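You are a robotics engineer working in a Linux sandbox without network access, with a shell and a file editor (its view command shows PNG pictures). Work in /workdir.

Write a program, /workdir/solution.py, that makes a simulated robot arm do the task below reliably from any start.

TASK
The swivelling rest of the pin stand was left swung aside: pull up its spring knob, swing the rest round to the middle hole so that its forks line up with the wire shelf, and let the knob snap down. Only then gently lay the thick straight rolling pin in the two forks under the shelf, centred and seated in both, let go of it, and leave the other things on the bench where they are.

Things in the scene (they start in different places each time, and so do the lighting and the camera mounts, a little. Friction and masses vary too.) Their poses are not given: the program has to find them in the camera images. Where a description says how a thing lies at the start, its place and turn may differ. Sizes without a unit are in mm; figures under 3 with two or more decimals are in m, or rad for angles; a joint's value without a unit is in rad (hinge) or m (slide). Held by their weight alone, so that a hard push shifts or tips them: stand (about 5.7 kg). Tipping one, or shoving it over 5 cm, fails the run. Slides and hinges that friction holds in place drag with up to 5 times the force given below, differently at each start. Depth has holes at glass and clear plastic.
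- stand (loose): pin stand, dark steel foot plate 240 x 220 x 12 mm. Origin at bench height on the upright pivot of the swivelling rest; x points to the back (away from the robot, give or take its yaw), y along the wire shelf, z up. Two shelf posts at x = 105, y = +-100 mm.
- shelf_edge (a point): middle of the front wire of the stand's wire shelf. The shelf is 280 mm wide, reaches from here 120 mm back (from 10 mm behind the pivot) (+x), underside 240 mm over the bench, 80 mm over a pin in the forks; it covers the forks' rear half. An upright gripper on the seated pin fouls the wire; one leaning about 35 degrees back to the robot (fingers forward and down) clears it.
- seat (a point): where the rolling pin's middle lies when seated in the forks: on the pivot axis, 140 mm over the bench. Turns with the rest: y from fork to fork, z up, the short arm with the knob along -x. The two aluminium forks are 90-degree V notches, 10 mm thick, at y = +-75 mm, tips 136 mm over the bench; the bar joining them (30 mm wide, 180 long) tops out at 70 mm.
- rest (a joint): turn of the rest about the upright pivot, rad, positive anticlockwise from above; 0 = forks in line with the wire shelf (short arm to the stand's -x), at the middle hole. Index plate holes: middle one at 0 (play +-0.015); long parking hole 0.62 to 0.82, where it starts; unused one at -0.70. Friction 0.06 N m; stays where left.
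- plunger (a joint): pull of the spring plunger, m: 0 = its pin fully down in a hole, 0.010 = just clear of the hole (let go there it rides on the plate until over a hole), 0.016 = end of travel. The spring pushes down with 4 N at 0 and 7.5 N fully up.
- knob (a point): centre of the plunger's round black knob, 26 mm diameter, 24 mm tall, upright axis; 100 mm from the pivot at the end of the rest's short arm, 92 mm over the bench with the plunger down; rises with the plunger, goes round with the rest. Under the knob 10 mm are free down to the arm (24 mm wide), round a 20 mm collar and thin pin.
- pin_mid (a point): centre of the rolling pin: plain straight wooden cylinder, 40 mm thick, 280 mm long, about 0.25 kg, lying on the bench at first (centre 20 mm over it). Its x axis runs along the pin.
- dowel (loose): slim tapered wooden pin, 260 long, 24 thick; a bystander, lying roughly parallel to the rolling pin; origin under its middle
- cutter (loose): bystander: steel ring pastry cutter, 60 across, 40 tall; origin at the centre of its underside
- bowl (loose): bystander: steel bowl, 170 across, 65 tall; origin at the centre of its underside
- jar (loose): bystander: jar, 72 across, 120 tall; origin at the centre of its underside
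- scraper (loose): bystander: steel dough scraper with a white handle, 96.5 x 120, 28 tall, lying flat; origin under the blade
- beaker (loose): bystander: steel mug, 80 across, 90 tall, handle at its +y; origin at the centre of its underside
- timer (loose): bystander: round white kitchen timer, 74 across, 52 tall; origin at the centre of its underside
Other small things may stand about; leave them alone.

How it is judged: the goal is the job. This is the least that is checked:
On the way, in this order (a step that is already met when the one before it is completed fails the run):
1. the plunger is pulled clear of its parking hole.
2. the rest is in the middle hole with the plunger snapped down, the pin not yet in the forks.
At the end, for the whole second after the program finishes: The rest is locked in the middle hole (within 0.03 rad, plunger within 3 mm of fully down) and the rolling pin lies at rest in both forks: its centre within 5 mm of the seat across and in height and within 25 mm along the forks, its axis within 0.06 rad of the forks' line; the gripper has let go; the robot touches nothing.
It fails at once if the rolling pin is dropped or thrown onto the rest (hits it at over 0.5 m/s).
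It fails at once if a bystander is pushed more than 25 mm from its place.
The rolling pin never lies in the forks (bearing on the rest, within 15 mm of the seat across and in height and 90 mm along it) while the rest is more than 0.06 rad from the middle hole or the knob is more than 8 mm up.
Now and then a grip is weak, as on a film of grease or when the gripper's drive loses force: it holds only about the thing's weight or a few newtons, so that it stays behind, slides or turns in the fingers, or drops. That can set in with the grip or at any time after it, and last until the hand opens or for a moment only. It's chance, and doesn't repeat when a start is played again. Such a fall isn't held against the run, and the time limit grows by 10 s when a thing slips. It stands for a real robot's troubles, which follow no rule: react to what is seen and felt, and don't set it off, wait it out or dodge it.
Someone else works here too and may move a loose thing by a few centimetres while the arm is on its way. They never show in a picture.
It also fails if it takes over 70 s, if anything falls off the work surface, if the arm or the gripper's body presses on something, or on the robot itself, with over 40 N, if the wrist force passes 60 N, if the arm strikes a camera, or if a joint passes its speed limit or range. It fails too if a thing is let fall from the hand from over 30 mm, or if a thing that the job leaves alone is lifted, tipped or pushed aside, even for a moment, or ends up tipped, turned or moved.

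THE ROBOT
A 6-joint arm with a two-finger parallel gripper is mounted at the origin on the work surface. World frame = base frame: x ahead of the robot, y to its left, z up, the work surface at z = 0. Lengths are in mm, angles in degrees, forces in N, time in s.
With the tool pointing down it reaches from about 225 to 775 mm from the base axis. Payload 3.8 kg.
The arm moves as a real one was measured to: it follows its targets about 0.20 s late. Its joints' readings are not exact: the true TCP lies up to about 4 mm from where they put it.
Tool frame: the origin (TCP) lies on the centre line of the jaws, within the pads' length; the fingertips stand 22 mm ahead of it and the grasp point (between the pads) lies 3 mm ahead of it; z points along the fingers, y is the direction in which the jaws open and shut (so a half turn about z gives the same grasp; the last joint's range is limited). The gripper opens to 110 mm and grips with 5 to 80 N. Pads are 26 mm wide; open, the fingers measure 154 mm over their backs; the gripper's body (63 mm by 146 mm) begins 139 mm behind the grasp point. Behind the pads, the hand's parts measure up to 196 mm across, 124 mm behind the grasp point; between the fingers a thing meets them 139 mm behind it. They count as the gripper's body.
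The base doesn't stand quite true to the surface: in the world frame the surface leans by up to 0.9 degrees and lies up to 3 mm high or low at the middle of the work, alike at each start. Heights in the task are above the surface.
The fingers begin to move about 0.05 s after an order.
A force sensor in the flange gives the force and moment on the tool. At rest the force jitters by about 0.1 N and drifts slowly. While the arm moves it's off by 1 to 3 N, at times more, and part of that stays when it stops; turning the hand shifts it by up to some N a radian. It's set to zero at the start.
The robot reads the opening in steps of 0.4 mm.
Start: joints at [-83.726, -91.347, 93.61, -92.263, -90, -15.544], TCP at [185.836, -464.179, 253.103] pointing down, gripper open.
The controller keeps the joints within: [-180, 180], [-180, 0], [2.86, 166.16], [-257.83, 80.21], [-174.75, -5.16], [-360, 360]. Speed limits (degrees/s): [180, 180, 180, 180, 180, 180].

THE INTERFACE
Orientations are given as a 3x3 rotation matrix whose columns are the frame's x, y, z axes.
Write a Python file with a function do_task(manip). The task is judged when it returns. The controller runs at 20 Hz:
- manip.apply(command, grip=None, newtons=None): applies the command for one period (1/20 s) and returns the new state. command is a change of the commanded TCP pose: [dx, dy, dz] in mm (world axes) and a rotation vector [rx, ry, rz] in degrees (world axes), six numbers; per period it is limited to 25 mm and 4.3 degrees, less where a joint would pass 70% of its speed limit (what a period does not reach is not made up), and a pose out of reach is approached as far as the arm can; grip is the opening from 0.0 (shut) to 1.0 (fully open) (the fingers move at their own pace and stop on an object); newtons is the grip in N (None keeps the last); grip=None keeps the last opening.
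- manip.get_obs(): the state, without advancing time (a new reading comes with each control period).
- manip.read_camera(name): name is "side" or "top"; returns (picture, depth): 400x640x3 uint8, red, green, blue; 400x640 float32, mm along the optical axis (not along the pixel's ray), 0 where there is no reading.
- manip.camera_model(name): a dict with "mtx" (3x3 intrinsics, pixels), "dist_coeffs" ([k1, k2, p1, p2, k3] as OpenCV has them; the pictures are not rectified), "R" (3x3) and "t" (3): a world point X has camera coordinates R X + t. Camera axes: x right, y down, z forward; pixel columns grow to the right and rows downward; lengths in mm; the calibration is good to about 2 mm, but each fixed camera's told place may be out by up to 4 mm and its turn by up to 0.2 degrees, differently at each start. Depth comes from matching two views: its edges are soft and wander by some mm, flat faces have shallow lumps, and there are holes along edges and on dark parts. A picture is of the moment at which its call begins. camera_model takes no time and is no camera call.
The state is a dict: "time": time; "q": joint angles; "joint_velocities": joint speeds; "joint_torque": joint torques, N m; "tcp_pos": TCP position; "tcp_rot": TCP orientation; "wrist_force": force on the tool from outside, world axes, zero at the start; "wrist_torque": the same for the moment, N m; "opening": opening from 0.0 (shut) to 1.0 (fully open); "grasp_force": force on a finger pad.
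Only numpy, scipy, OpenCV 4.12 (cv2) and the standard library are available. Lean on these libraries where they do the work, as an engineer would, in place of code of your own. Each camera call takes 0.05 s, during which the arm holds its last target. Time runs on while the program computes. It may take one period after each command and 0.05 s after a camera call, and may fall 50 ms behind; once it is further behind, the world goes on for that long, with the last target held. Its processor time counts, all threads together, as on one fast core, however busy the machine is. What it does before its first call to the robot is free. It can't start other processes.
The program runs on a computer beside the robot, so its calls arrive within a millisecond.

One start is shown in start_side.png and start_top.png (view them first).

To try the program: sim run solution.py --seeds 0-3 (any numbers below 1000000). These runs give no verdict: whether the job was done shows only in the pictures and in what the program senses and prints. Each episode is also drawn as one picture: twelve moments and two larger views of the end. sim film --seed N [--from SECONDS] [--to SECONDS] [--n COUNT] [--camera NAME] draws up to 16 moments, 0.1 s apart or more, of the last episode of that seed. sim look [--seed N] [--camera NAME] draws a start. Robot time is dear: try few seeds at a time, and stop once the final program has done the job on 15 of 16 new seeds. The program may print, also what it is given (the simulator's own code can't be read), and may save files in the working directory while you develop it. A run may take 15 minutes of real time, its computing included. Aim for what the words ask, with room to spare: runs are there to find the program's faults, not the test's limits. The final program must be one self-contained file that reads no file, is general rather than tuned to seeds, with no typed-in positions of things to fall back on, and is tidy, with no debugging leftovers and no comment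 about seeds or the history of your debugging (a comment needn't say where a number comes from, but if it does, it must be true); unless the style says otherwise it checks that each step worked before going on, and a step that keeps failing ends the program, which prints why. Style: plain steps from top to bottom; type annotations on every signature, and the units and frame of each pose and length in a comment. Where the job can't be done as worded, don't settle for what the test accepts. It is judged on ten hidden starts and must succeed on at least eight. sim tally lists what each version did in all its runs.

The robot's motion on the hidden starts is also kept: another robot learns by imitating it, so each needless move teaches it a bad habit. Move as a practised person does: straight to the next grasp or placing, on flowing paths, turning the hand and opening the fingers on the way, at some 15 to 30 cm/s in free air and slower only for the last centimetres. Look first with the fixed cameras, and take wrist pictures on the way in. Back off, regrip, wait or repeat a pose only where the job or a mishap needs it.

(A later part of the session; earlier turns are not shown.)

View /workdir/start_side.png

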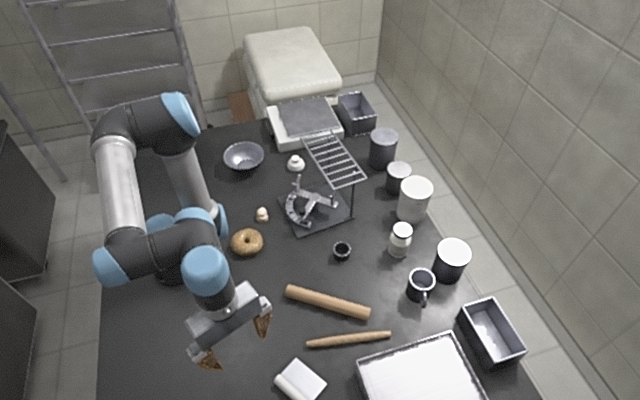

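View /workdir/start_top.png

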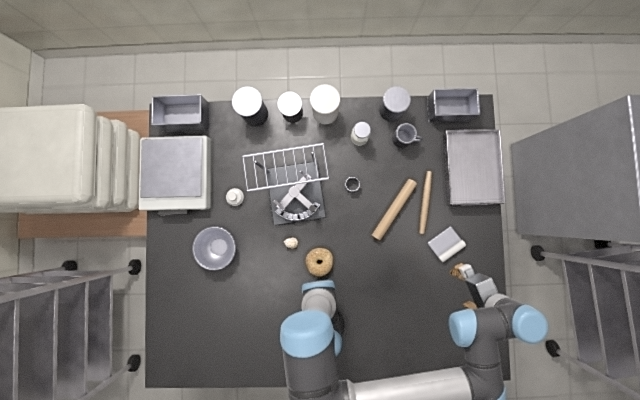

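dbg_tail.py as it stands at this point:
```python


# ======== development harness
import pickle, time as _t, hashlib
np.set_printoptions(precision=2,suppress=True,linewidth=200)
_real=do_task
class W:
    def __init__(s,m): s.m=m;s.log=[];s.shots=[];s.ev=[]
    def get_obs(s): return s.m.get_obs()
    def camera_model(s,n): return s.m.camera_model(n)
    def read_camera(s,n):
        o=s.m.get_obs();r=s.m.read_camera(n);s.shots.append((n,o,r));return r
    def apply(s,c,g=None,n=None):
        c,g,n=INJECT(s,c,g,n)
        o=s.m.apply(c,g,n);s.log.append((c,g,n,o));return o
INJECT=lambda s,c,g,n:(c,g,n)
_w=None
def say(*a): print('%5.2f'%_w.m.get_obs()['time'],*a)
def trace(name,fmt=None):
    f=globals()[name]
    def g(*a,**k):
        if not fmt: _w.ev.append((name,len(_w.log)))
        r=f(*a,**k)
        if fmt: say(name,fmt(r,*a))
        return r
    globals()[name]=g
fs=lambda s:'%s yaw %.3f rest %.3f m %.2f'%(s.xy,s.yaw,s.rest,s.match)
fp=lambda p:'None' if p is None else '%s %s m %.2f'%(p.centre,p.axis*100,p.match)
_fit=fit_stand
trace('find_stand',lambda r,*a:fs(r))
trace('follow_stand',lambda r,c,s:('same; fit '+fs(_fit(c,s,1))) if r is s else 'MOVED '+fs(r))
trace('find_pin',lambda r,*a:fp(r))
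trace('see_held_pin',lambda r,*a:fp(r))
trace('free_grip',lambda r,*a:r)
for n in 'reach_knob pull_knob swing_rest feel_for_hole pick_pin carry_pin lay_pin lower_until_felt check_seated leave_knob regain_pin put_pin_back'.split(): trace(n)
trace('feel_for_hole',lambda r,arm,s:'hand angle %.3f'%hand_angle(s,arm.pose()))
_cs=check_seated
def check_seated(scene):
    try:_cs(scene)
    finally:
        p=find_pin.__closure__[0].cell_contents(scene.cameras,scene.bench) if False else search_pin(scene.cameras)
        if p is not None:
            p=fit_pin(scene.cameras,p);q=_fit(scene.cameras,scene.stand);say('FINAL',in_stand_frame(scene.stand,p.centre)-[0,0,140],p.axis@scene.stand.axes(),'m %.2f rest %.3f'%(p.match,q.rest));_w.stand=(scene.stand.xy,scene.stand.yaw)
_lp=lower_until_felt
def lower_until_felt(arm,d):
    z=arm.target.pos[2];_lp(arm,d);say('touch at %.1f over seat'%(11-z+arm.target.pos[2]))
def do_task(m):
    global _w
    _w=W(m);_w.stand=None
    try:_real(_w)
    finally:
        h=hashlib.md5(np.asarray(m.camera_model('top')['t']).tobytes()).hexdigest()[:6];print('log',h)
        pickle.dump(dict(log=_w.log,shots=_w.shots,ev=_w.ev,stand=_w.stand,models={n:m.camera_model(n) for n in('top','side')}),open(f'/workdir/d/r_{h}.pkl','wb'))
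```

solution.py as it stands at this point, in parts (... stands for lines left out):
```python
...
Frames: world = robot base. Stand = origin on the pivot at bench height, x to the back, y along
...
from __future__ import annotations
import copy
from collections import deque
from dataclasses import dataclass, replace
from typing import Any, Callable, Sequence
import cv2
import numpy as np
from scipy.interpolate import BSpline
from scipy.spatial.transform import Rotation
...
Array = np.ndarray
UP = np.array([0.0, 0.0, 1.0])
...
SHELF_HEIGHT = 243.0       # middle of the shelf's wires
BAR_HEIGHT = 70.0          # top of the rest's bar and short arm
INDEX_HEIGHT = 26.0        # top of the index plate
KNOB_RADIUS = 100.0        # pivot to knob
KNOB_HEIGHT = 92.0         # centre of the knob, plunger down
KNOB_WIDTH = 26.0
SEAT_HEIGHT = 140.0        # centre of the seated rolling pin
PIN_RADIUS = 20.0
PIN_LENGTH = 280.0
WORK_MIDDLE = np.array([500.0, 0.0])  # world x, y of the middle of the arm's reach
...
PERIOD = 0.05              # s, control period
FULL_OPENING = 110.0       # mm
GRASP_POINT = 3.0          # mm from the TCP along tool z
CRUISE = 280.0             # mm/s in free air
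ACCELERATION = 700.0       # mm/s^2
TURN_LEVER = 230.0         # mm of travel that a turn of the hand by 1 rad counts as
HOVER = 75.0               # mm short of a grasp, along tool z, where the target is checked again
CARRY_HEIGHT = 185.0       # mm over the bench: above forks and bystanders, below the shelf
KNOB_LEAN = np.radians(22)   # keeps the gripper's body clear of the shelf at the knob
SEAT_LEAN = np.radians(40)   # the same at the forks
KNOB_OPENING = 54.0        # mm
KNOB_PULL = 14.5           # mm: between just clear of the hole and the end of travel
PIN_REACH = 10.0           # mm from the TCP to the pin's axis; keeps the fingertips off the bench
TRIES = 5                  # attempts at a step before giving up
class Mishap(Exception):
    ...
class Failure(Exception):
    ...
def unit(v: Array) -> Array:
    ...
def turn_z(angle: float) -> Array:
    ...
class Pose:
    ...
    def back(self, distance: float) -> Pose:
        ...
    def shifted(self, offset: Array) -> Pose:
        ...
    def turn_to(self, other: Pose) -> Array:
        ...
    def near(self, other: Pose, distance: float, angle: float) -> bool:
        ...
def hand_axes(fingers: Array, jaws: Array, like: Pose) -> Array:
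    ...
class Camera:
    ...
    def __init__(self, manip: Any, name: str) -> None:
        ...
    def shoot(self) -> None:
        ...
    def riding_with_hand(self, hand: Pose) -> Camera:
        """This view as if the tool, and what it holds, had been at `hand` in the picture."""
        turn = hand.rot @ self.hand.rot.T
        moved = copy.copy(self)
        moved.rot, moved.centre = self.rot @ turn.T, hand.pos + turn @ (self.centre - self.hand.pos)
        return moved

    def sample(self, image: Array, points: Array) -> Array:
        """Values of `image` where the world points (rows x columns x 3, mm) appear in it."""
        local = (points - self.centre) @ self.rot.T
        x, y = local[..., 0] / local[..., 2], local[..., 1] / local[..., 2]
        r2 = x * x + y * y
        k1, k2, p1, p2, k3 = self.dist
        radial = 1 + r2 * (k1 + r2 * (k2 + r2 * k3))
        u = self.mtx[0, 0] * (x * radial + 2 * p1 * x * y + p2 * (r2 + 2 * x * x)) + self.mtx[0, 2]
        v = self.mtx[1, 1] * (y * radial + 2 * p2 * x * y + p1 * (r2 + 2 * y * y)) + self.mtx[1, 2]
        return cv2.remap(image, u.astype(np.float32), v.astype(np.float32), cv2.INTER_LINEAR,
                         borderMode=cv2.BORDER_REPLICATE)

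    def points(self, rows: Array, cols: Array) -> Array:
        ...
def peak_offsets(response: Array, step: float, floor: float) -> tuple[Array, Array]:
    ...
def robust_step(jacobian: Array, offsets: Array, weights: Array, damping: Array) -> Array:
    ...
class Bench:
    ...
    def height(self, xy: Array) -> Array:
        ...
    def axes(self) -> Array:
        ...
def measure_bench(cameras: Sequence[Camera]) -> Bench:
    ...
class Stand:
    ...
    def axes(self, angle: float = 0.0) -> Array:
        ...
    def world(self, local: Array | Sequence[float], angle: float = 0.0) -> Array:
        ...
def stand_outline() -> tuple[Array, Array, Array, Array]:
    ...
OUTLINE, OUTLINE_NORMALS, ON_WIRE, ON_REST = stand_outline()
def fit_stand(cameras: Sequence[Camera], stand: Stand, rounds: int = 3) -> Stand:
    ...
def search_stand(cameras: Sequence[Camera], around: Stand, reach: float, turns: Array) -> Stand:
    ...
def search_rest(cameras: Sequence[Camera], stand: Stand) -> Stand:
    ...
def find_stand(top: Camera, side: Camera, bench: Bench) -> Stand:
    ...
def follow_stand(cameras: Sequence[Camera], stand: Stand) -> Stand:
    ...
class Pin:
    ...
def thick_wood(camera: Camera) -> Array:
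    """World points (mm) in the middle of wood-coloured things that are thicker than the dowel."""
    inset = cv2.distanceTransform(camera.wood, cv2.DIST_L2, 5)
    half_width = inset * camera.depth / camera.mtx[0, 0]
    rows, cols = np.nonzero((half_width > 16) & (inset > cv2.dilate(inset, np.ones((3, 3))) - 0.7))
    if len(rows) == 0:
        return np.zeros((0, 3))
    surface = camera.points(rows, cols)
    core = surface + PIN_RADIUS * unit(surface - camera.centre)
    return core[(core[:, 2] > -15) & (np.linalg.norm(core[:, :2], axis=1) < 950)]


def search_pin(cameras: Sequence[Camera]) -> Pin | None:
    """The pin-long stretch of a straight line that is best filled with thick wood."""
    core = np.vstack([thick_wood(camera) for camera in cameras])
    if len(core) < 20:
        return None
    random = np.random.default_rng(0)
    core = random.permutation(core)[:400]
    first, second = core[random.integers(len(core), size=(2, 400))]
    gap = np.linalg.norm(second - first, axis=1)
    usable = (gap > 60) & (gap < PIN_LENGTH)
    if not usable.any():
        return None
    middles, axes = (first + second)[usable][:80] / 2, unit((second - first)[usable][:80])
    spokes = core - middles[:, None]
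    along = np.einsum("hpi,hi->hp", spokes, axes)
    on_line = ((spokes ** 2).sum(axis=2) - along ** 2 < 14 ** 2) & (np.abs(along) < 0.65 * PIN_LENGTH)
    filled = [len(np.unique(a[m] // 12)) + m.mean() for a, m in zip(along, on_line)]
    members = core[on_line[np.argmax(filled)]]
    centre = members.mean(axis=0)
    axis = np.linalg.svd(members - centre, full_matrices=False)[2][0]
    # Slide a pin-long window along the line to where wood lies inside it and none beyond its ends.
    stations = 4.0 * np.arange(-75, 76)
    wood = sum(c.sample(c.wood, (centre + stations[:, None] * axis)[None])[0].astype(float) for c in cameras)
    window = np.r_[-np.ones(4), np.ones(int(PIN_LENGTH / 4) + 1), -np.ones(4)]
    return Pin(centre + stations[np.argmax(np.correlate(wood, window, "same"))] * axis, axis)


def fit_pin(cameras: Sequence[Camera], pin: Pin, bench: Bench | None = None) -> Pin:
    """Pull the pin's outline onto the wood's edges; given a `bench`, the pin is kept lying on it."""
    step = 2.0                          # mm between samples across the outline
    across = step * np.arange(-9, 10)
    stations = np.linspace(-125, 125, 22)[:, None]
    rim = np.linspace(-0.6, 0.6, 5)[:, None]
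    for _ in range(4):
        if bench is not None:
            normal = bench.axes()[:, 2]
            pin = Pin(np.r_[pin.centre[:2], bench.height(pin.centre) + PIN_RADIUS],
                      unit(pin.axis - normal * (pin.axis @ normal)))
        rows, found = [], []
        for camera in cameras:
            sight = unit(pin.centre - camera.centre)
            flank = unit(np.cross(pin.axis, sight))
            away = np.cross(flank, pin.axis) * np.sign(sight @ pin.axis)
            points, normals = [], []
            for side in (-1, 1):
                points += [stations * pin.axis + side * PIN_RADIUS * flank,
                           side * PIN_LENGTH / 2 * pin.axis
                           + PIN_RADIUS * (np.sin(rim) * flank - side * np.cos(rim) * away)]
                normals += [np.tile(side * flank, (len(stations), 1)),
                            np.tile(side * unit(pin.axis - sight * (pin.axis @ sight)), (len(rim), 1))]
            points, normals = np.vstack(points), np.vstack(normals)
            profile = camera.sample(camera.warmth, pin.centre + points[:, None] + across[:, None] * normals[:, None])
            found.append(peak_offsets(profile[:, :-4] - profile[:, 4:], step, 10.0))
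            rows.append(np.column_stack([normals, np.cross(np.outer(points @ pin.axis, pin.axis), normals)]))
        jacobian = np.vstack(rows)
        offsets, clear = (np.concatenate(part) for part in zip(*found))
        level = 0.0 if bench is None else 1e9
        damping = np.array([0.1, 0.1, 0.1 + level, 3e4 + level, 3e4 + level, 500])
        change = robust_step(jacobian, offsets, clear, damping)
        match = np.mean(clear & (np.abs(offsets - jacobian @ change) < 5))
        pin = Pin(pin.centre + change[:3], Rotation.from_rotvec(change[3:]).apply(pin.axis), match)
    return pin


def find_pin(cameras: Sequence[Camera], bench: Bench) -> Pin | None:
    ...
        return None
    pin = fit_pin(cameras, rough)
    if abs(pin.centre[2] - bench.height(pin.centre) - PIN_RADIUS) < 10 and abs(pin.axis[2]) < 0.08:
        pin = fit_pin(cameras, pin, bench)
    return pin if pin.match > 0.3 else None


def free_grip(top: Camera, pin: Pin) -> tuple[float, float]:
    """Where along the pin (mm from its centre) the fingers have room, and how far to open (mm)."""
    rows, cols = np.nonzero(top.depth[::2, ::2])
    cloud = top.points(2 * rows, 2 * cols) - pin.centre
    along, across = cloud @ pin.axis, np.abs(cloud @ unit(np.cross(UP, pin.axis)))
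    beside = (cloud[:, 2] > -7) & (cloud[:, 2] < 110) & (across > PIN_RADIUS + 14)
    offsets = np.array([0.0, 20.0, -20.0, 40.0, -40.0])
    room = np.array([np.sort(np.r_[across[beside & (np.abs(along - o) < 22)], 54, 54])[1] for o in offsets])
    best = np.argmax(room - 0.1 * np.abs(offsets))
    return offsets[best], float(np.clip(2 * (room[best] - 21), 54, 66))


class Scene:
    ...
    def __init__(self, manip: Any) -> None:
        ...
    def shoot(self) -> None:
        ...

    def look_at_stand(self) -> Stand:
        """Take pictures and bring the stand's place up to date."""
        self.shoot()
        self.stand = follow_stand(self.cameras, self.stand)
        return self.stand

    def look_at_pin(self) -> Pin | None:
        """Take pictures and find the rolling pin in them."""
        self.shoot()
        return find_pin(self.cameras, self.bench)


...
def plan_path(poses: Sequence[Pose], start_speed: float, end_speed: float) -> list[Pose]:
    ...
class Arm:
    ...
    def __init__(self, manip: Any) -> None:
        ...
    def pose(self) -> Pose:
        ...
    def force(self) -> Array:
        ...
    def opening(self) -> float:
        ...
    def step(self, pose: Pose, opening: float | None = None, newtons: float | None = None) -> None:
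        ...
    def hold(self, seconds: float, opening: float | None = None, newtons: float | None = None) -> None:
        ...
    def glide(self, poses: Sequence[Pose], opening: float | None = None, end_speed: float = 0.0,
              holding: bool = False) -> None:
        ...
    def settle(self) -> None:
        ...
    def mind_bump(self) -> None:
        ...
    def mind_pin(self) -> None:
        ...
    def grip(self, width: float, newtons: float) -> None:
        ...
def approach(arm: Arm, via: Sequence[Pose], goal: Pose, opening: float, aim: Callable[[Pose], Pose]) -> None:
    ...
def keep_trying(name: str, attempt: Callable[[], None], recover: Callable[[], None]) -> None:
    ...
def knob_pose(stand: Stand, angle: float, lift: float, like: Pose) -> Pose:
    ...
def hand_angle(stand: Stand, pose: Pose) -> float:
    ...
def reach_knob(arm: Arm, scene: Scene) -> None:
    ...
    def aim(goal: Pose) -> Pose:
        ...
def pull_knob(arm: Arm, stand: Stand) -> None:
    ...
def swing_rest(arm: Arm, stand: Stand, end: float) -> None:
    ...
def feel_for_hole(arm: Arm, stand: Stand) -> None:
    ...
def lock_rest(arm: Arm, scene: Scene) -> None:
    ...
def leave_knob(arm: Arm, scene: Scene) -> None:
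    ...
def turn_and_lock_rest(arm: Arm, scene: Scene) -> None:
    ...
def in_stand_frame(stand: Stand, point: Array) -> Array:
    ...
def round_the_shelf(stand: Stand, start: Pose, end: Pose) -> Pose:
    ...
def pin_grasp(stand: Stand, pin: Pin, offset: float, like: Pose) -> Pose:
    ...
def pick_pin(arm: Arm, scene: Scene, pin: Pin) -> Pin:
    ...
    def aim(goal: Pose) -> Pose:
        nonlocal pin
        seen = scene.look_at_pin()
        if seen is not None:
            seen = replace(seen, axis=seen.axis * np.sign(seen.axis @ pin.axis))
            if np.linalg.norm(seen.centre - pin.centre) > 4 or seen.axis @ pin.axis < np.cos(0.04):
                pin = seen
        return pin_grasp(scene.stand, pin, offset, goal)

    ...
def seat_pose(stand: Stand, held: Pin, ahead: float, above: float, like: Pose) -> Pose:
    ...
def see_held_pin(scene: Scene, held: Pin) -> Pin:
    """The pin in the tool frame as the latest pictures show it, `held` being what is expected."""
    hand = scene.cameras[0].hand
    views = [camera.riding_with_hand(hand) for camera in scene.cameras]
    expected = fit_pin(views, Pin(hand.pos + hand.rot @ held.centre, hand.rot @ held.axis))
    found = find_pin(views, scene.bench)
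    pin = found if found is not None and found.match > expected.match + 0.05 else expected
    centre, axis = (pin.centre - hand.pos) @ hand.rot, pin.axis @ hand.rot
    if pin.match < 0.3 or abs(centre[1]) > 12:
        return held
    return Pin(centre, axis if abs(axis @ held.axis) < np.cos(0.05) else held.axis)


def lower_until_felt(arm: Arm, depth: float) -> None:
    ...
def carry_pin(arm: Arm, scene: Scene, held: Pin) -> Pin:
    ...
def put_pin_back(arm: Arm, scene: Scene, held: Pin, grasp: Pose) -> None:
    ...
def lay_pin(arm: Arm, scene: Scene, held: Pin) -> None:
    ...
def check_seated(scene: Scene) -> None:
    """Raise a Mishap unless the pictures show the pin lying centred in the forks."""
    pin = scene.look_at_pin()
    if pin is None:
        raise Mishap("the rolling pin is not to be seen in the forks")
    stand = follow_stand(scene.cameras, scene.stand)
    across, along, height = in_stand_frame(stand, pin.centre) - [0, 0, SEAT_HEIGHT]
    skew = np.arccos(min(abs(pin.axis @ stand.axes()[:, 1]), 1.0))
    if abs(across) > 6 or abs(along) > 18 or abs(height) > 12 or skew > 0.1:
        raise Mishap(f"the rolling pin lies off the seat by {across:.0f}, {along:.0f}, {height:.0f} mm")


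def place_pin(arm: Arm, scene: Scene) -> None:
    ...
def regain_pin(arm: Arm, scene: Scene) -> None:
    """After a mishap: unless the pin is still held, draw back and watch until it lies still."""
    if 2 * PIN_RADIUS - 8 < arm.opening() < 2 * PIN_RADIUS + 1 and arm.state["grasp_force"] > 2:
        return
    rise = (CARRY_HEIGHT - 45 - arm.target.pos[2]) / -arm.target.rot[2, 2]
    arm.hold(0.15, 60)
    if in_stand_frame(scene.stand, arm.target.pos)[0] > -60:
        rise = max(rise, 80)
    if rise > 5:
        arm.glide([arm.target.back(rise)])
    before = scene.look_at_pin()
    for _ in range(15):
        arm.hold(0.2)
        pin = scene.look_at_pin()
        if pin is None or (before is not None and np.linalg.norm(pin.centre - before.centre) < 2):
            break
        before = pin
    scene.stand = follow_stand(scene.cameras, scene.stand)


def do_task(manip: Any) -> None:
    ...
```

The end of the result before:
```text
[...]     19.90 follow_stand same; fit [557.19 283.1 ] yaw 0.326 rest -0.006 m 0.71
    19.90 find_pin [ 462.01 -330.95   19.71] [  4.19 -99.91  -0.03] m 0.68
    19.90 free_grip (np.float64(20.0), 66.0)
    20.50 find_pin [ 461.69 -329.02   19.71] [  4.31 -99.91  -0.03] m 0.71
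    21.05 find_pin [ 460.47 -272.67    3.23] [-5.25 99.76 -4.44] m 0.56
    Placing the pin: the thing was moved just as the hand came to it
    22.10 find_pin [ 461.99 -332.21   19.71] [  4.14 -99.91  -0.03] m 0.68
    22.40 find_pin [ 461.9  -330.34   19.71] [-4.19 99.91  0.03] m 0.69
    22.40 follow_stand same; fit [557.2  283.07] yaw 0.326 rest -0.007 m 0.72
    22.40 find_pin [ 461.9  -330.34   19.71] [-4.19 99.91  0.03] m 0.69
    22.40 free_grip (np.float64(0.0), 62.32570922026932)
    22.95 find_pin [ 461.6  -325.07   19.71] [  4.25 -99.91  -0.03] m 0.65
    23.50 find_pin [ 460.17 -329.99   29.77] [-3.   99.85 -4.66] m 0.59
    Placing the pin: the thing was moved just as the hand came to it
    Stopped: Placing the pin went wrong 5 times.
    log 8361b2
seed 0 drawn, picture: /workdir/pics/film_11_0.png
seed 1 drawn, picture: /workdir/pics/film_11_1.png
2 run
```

```bash
cd /workdir; sim film --seed 1 --from 10.8 --to 14.5 --n 4 --camera top; sim film --seed 1 --from 10.8 --to 14.5 --n 4 --camera side; ls -la d/r_*; python3 - <<'E'
import pickle,cv2,numpy as np
d=pickle.load(open('d/r_d5b1f3.pkl','rb'))
S=d['shots'][2:]
T=[cv2.resize(s[2][0][80:340,200:480,::-1],None,fx=1.75,fy=1.75) for s in S]
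t,s=T[0::2],T[1::2]
cv2.imwrite('pics/a.png',np.vstack([np.hstack(t[:4]),np.hstack(s[:4]),np.hstack(t[4:8]),np.hstack(s[4:8])]))
E
```

View /workdir/pics/a.png

View /workdir/pics/film_11_1.png

```text
picture: /workdir/pics/part_1_1.png
picture: /workdir/pics/part_2_1.png
-rw-r--r-- 1 agent agent 67108864 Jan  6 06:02 d/r_8361b2.pkl
-rw-r--r-- 1 agent agent 32473695 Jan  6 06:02 d/r_d5b1f3.pkl
```

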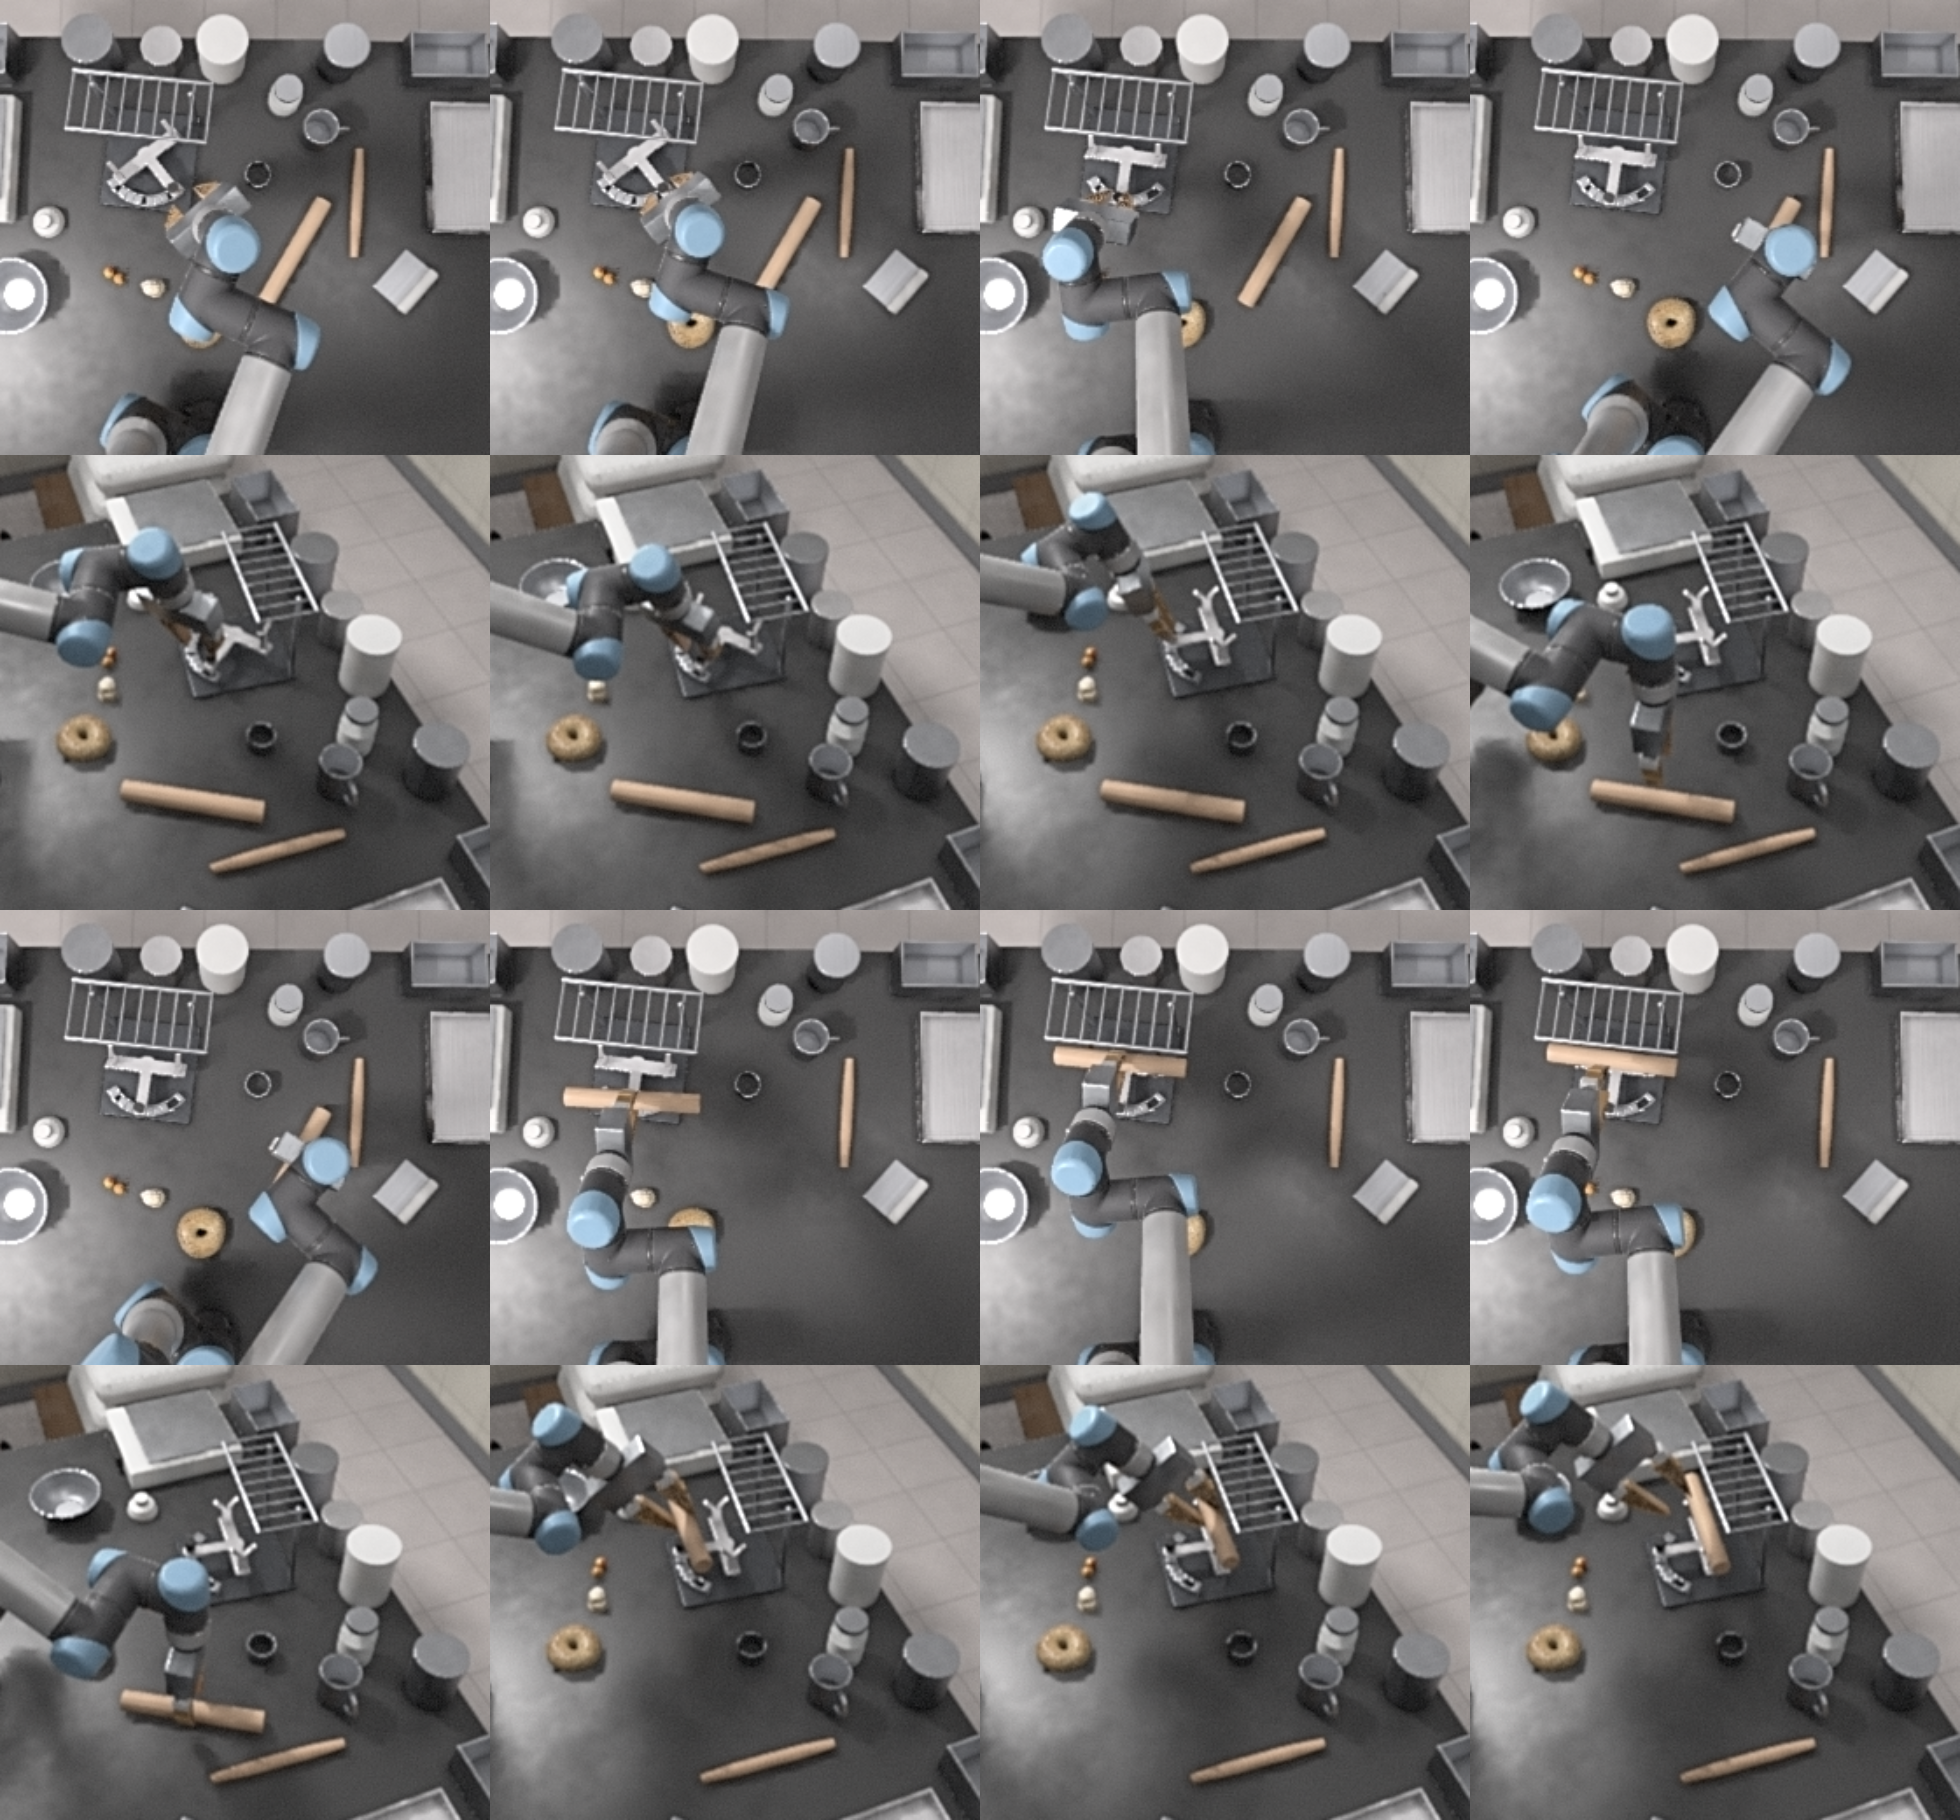

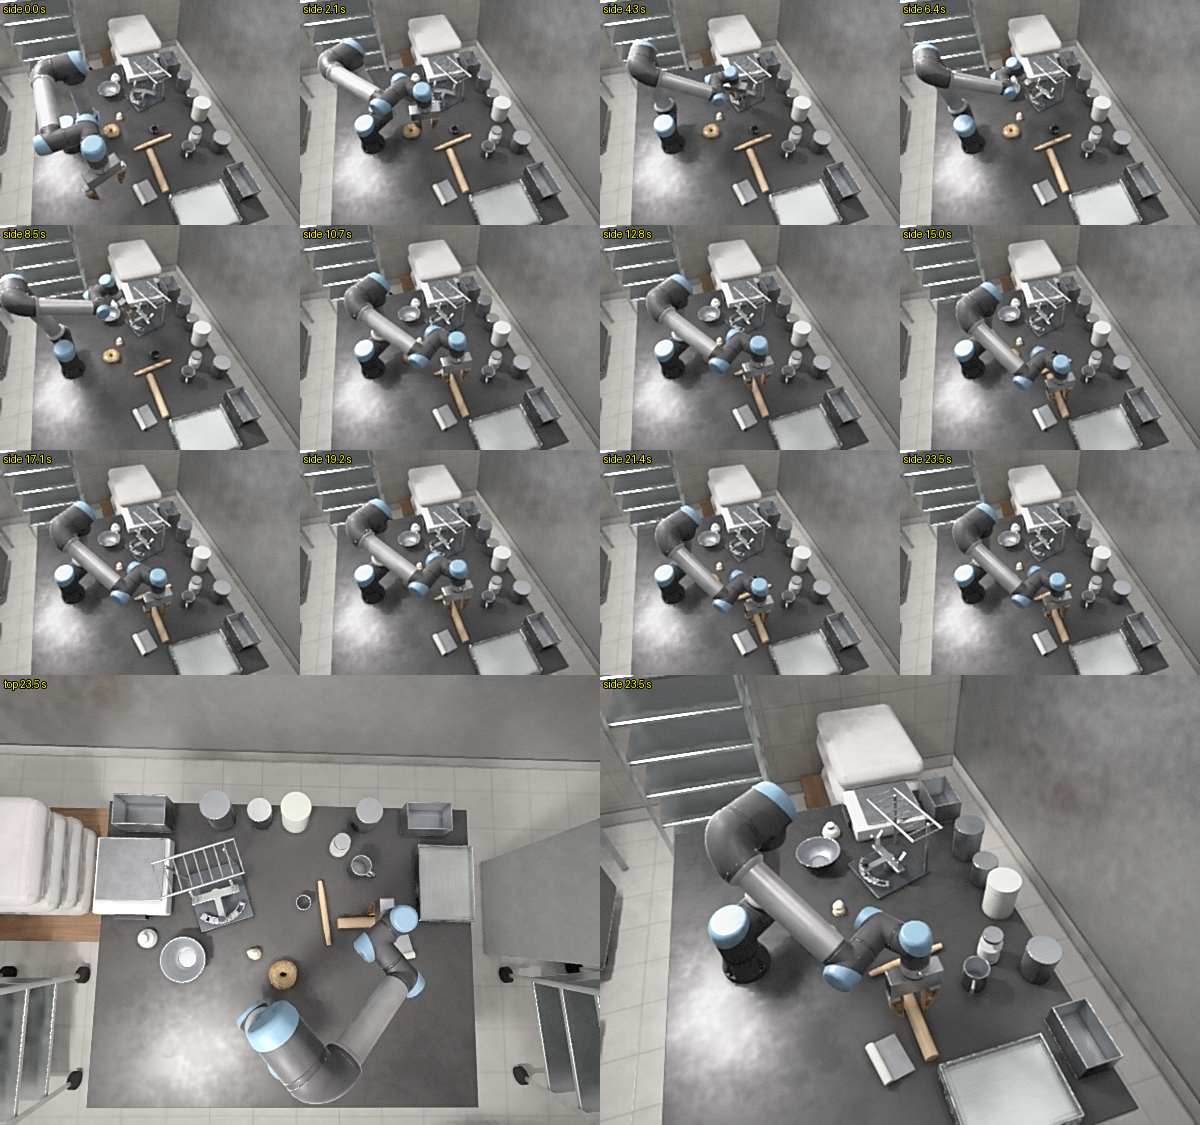

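```bash
cd /workdir; rm d/r_8361b2.pkl; cat > ed.py <<'E'
class F:
    def __init__(s,p='solution.py'): s.p=p;s.s=open(p).read()
    def rep(s,a,b):
        assert s.s.count(a)==1,(s.s.count(a),a)
        s.s=s.s.replace(a,b)
    def between(s,a,b,new):
        i=s.s.index(a);j=s.s.index(b,i);s.s=s.s[:i]+new+s.s[j:]
    def save(s): open(s.p,'w').write(s.s)
E
python3 - <<'E'
from ed import F
f=F()
f.rep('''    def sample(self, image: Array, points: Array) -> Array:''','''    def sample(self, image: Array, points: Array, blend: int = cv2.INTER_LINEAR) -> Array:''')
f.rep('''v.astype(np.float32), cv2.INTER_LINEAR,
                         borderMode=cv2.BORDER_REPLICATE)
''','''v.astype(np.float32), blend, borderMode=cv2.BORDER_REPLICATE)

    def beyond(self, points: Array) -> Array:
        """How far (mm) past each world point its line of sight meets a surface; very negative at a hole."""
        rays = points - self.centre
        depth = self.sample(self.depth, points[None], cv2.INTER_NEAREST)[0] * self.depth_scale
        return (depth / (rays @ self.rot[2]) - 1) * np.linalg.norm(rays, axis=1)
''')
f.rep('''    core = surface + PIN_RADIUS''','''    in_hand = (surface - camera.hand.pos) @ camera.hand.rot
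    surface = surface[np.any(np.abs(in_hand - [0, 0, -60]) > [30, 90, 90], axis=1)]  # the fingers are orange too
    core = surface + PIN_RADIUS''')
f.between('''    # Slide a pin-long''','''

def fit_pin''','''    # Slide a pin-long window along the line: it should hold wood, and nothing seen to be empty.
    line = centre + 4.0 * np.arange(-75, 76)[:, None] * axis
    wood = [c.sample(c.wood, line[None])[0] > 0 for c in cameras]
    empty = [~w & (c.beyond(line) > -PIN_RADIUS) for c, w in zip(cameras, wood)]
    evidence = np.sum(wood, axis=0) - 3.0 * np.sum(empty, axis=0)
    window = np.r_[-0.3 * np.ones(3), np.ones(int(PIN_LENGTH / 4) + 1), -0.3 * np.ones(3)]
    return Pin(line[np.argmax(np.correlate(evidence, window, "same"))], axis)
''')
f.between('''        rows, found = [], []''','''

def free_grip''','''        arms, normals, offsets, weights, on_outline = [], [], [], [], []
        for camera in cameras:
            sight = unit(pin.centre - camera.centre)
            flank = unit(np.cross(pin.axis, sight))
            away = unit(sight - pin.axis * (sight @ pin.axis))
            lengthwise = unit(pin.axis - sight * (sight @ pin.axis))
            end_rim = PIN_RADIUS * (np.sin(rim) * flank - np.sign(sight @ pin.axis) * np.cos(rim) * away)
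            end = PIN_LENGTH / 2 * pin.axis + end_rim
            edge = np.vstack([stations * pin.axis + PIN_RADIUS * flank, end])
            outward = np.vstack([np.tile(flank, (len(stations), 1)), np.tile(lengthwise, (len(rim), 1))])
            edge, outward = np.vstack([edge, -edge]), np.vstack([outward, -outward])
            profile = camera.sample(camera.warmth, pin.centre + edge[:, None] + across[:, None] * outward[:, None])
            offset, clear = peak_offsets(profile[:, :-4] - profile[:, 4:], step, 10.0)
            # Depth along the pin's crest fixes what the outline cannot when an end is hidden.
            crest = stations * pin.axis - PIN_RADIUS * away
            sunk = camera.beyond(pin.centre + crest) * (sight @ away)
            arms += [edge, crest]
            normals += [outward, np.tile(away, (len(crest), 1))]
            offsets += [offset, sunk]
            weights += [clear, 0.3 * (np.abs(sunk) < 20)]
            on_outline += [True] * len(edge) + [False] * len(crest)
        arms, normals, offsets, weights = (np.concatenate(part) for part in (arms, normals, offsets, weights))
        jacobian = np.column_stack([normals, np.cross(np.outer(arms @ pin.axis, pin.axis), normals)])
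        level = 0.0 if bench is None else 1e9
        change = robust_step(jacobian, offsets, weights, np.array([0.1, 0.1, 0.3, 3e3, 3e3, 500]) + level * LYING)
        match = np.mean(((weights > 0) & (np.abs(offsets - jacobian @ change) < 5))[on_outline])
        pin = Pin(pin.centre + change[:3], Rotation.from_rotvec(change[3:]).apply(pin.axis), match)
    return pin


def find_pin(cameras: Sequence[Camera], bench: Bench, expected: Pin | None = None) -> Pin | None:
    """The rolling pin, wherever it lies or is held; None if too little of it shows.

    A place other than the `expected` one is believed only if it fits the pictures clearly better.
    """
    def refine(rough: Pin) -> Pin:
        pin = fit_pin(cameras, rough)
        lying = abs(pin.centre[2] - bench.height(pin.centre) - PIN_RADIUS) < 10 and abs(pin.axis[2]) < 0.08
        return fit_pin(cameras, pin, bench) if lying else pin

    best = None if expected is None else refine(expected)
    rough = search_pin(cameras)
    if rough is not None:
        found = refine(rough)
        if best is None or found.match > best.match + 0.04:
            best = found
    return best if best is not None and best.match > 0.3 else None
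''')
f.rep('''        level = 0.0 if bench is None else 1e9
        change = robust_step(jacobian, offsets, weights, np.array([0.1, 0.1, 0.3, 3e3, 3e3, 500]) + level * LYING)
''','''        change = robust_step(jacobian, offsets, weights, damping)
''')
f.rep('''    for _ in range(4):
        if bench is not None:''','''    damping = np.array([0.1, 0.1, 0.3, 3e3, 3e3, 500] if bench is None else [0.1, 0.1, 1e9, 1e9, 1e9, 500])
    for _ in range(3):
        if bench is not None:''')
f.rep("def look_at_pin(self) ->","def look_at_pin(self, expected: Pin | None = None) ->")
f.rep("return find_pin(self.cameras, self.bench)","return find_pin(self.cameras, self.bench, expected)")
f.rep("seen = scene.look_at_pin()","seen = scene.look_at_pin(pin)")
f.between('''    expected = fit_pin(views''','''    return Pin(centre, axis if''','''    pin = find_pin(views, scene.bench, Pin(hand.pos + hand.rot @ held.centre, hand.rot @ held.axis))
    if pin is None:
        return held
    centre, axis = (pin.centre - hand.pos) @ hand.rot, pin.axis @ hand.rot
    if abs(centre[1]) > 15:
        raise Mishap("the rolling pin is seen not to be between the fingers")
''')
f.rep('''    pin = scene.look_at_pin()
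    if pin is None:
        raise Mishap("the rolling pin is not to be seen in''','''    pin = scene.look_at_pin(Pin(scene.stand.world([0, 0, SEAT_HEIGHT]), scene.stand.axes()[:, 1]))
    if pin is None:
        raise Mishap("the rolling pin is not to be seen in''')
f.save()
f=F('dbg_tail.py')
f.rep("shots=_w.shots,","shots=[(n,o,(r[0],r[1].astype(np.uint16))) for n,o,r in _w.shots[:44]],")
f.save()
E
cat solution.py dbg_tail.py > dbg.py; sim run dbg.py --seeds 1-4
```

```text
seed 1: ran (20.0 s, 0.25 s of it while the program computed)
  peaks (forces smoothed over 0.04 s; joint_speed as a share of its limit): {'wrist_N': 12.6, 'joint_speed': 0.4}
  printed:
     0.30 find_stand [558.15 283.34] yaw 0.329 rest 0.690 m 0.72
     3.40 follow_stand same; fit [558.14 283.41] yaw 0.328 rest 0.690 m 0.69
     3.95 follow_stand same; fit [558.14 283.36] yaw 0.328 rest 0.689 m 0.71
     7.60 feel_for_hole hand angle -0.029
     7.70 find_pin [ 461.85 -331.66   19.71] [  4.31 -99.91  -0.03] m 0.96
     7.70 free_grip (np.float64(0.0), 66.0)
    10.85 find_pin [ 461.95 -330.95   19.71] [  4.33 -99.91  -0.03] m 0.64
    11.40 find_pin [ 461.86 -331.42   19.71] [  4.34 -99.91  -0.03] m 0.57
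    15.40 follow_stand same; fit [557.14 283.05] yaw 0.326 rest -0.002 m 0.65
    15.40 find_pin [474.87 234.84 182.32] [-31.44  94.92  -1.42] m 0.73
    15.40 see_held_pin [-0.64 -3.33 10.05] [100.   0.   0.] m 0.00
    16.30 follow_stand same; fit [557.13 283.24] yaw 0.325 rest 0.015 m 0.64
    17.75 touch at -1.5 over seat
    18.65 find_pin [557.29 283.67 136.22] [-31.43  94.91  -2.09] m 0.84
    18.65 follow_stand same; fit [557.09 283.2 ] yaw 0.326 rest 0.012 m 0.64
    18.65 FINAL [-0.36  0.34 -4.02] [ 0.01  1.   -0.02] m 0.82 rest 0.012
    The rest is locked and the rolling pin lies in its forks.
    log 8361b2
seed 2: ran (20.93 s, 0.28 s of it while the program computed)
  peaks (forces smoothed over 0.04 s; joint_speed as a share of its limit): {'wrist_N': 12.7, 'joint_speed': 0.36}; upsets: ['pin was moved 19 mm at 10.6 s']
  printed:
     0.32 find_stand [615.29 250.76] yaw -0.060 rest 0.740 m 0.70
     3.52 follow_stand same; fit [615.25 250.58] yaw -0.060 rest 0.739 m 0.69
     4.07 follow_stand same; fit [615.26 250.63] yaw -0.061 rest 0.741 m 0.66
     7.82 feel_for_hole hand angle -0.037
     7.92 find_pin [ 564.35 -348.35   20.83] [-66.2   74.95  -0.63] m 1.00
     7.92 free_grip (np.float64(0.0), 66.0)
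    11.07 find_pin [ 581.03 -357.93   20.98] [-65.84  75.27  -0.63] m 0.61
    11.52 find_pin [ 580.87 -357.85   20.98] [-66.01  75.11  -0.63] m 0.68
    12.22 find_pin [ 580.73 -358.14   20.98] [-65.86  75.24  -0.63] m 0.56
    16.47 follow_stand same; fit [615.39 250.99] yaw -0.064 rest -0.008 m 0.66
    16.47 find_pin [528.26 240.67 182.99] [ -4.19 -99.84   3.68] m 0.81
    16.47 see_held_pin [-3.5  -1.81 13.18] [100.   0.   0.] m 0.00
    17.32 follow_stand same; fit [615.5  250.97] yaw -0.064 rest -0.018 m 0.64
    18.67 touch at -0.1 over seat
    19.57 find_pin [614.32 251.68 137.98] [ 8.79 99.59 -2.1 ] m 0.94
    19.57 follow_stand same; fit [615.64 251.13] yaw -0.065 rest 0.008 m 0.64
    19.57 FINAL [ 0.15  0.75 -2.7 ] [ 0.03  1.   -0.02] m 0.94 rest 0.009
    The rest is locked and the rolling pin lies in its forks.
    log 662cdd
seed 3: ran (18.02 s, 0.42 s of it while the program computed)
  peaks (forces smoothed over 0.04 s; joint_speed as a share of its limit): {'wrist_N': 10.42, 'joint_speed': 0.52}; upsets: ['pin was moved 25 mm at 2.1 s']
  printed:
     0.43 find_stand [532.99 172.06] yaw 0.160 rest 0.642 m 0.77
     3.23 follow_stand same; fit [533.   172.06] yaw 0.160 rest 0.642 m 0.75
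     3.78 follow_stand same; fit [533.02 172.09] yaw 0.160 rest 0.642 m 0.73
     7.63 feel_for_hole hand angle -0.072
     7.73 find_pin [520.78 -98.58  20.5 ] [-98.11  19.31  -0.67] m 1.00
     7.73 free_grip (np.float64(0.0), 66.0)
     9.68 find_pin [521.53 -98.49  20.51] [-98.14  19.17  -0.67] m 0.64
    10.23 find_pin [521.2  -98.68  20.51] [-98.1   19.41  -0.67] m 0.61
    13.58 follow_stand same; fit [532.99 172.58] yaw 0.154 rest -0.004 m 0.74
    13.58 find_pin [446.85 143.36 180.66] [ 21.4  -97.62   3.56] m 0.74
    13.58 see_held_pin [ 2.78  0.04 11.97] [100.   0.   0.] m 0.00
    14.48 follow_stand same; fit [533.21 172.65] yaw 0.154 rest 0.024 m 0.65
    15.73 touch at 1.5 over seat
    16.63 find_pin [532.11 171.25 143.31] [-13.27  99.1   -1.78] m 0.92
    16.63 follow_stand same; fit [533.29 172.5 ] yaw 0.155 rest 0.011 m 0.68
    16.63 FINAL [-0.18 -1.24  3.84] [-0.03 -1.    0.01] m 0.92 rest 0.013
    The rest is locked and the rolling pin lies in its forks.
    log 648bf2
seed 4: ran (19.29 s, 0.39 s of it while the program computed)
  peaks (forces smoothed over 0.04 s; joint_speed as a share of its limit): {'wrist_N': 10.19, 'joint_speed': 0.36}
  printed:
     0.44 find_stand [629.87 236.87] yaw -0.064 rest 0.751 m 0.80
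     3.64 follow_stand same; fit [630.01 236.77] yaw -0.063 rest 0.747 m 0.78
     4.19 follow_stand same; fit [629.9  236.76] yaw -0.063 rest 0.745 m 0.73
     8.19 feel_for_hole hand angle -0.082
     8.29 find_pin [ 600.77 -134.62   20.24] [-63.42  77.32  -0.16] m 1.00
     8.29 free_grip (np.float64(0.0), 66.0)
    10.74 find_pin [ 600.92 -134.96   20.24] [-63.31  77.41  -0.16] m 0.55
    11.29 find_pin [ 601.42 -134.59   20.24] [-62.98  77.67  -0.16] m 0.54
    14.79 follow_stand same; fit [629.9  237.68] yaw -0.072 rest -0.008 m 0.72
    14.79 find_pin [535.36 220.11 182.71] [ -4.09 -99.9    1.75] m 0.76
    14.79 see_held_pin [5.62 3.75 9.3 ] [100.   0.   0.] m 0.00
    15.69 follow_stand same; fit [629.88 237.72] yaw -0.072 rest 0.013 m 0.71
    17.04 touch at -0.1 over seat
    17.94 find_pin [630.07 237.66 137.55] [ 7.32 99.71 -1.95] m 0.94
    17.94 follow_stand same; fit [629.96 237.79] yaw -0.073 rest 0.028 m 0.69
    17.94 FINAL [ 0.65  0.97 -3.18] [-0.01 -1.    0.02] m 0.94 rest 0.029
    The rest is locked and the rolling pin lies in its forks.
    log 50ce8a
seed 1 drawn, picture: /workdir/pics/film_15_1.png
seed 2 drawn, picture: /workdir/pics/film_15_2.png
seed 3 drawn, picture: /workdir/pics/film_15_3.png
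seed 4 drawn, picture: /workdir/pics/film_15_4.png
4 run
```

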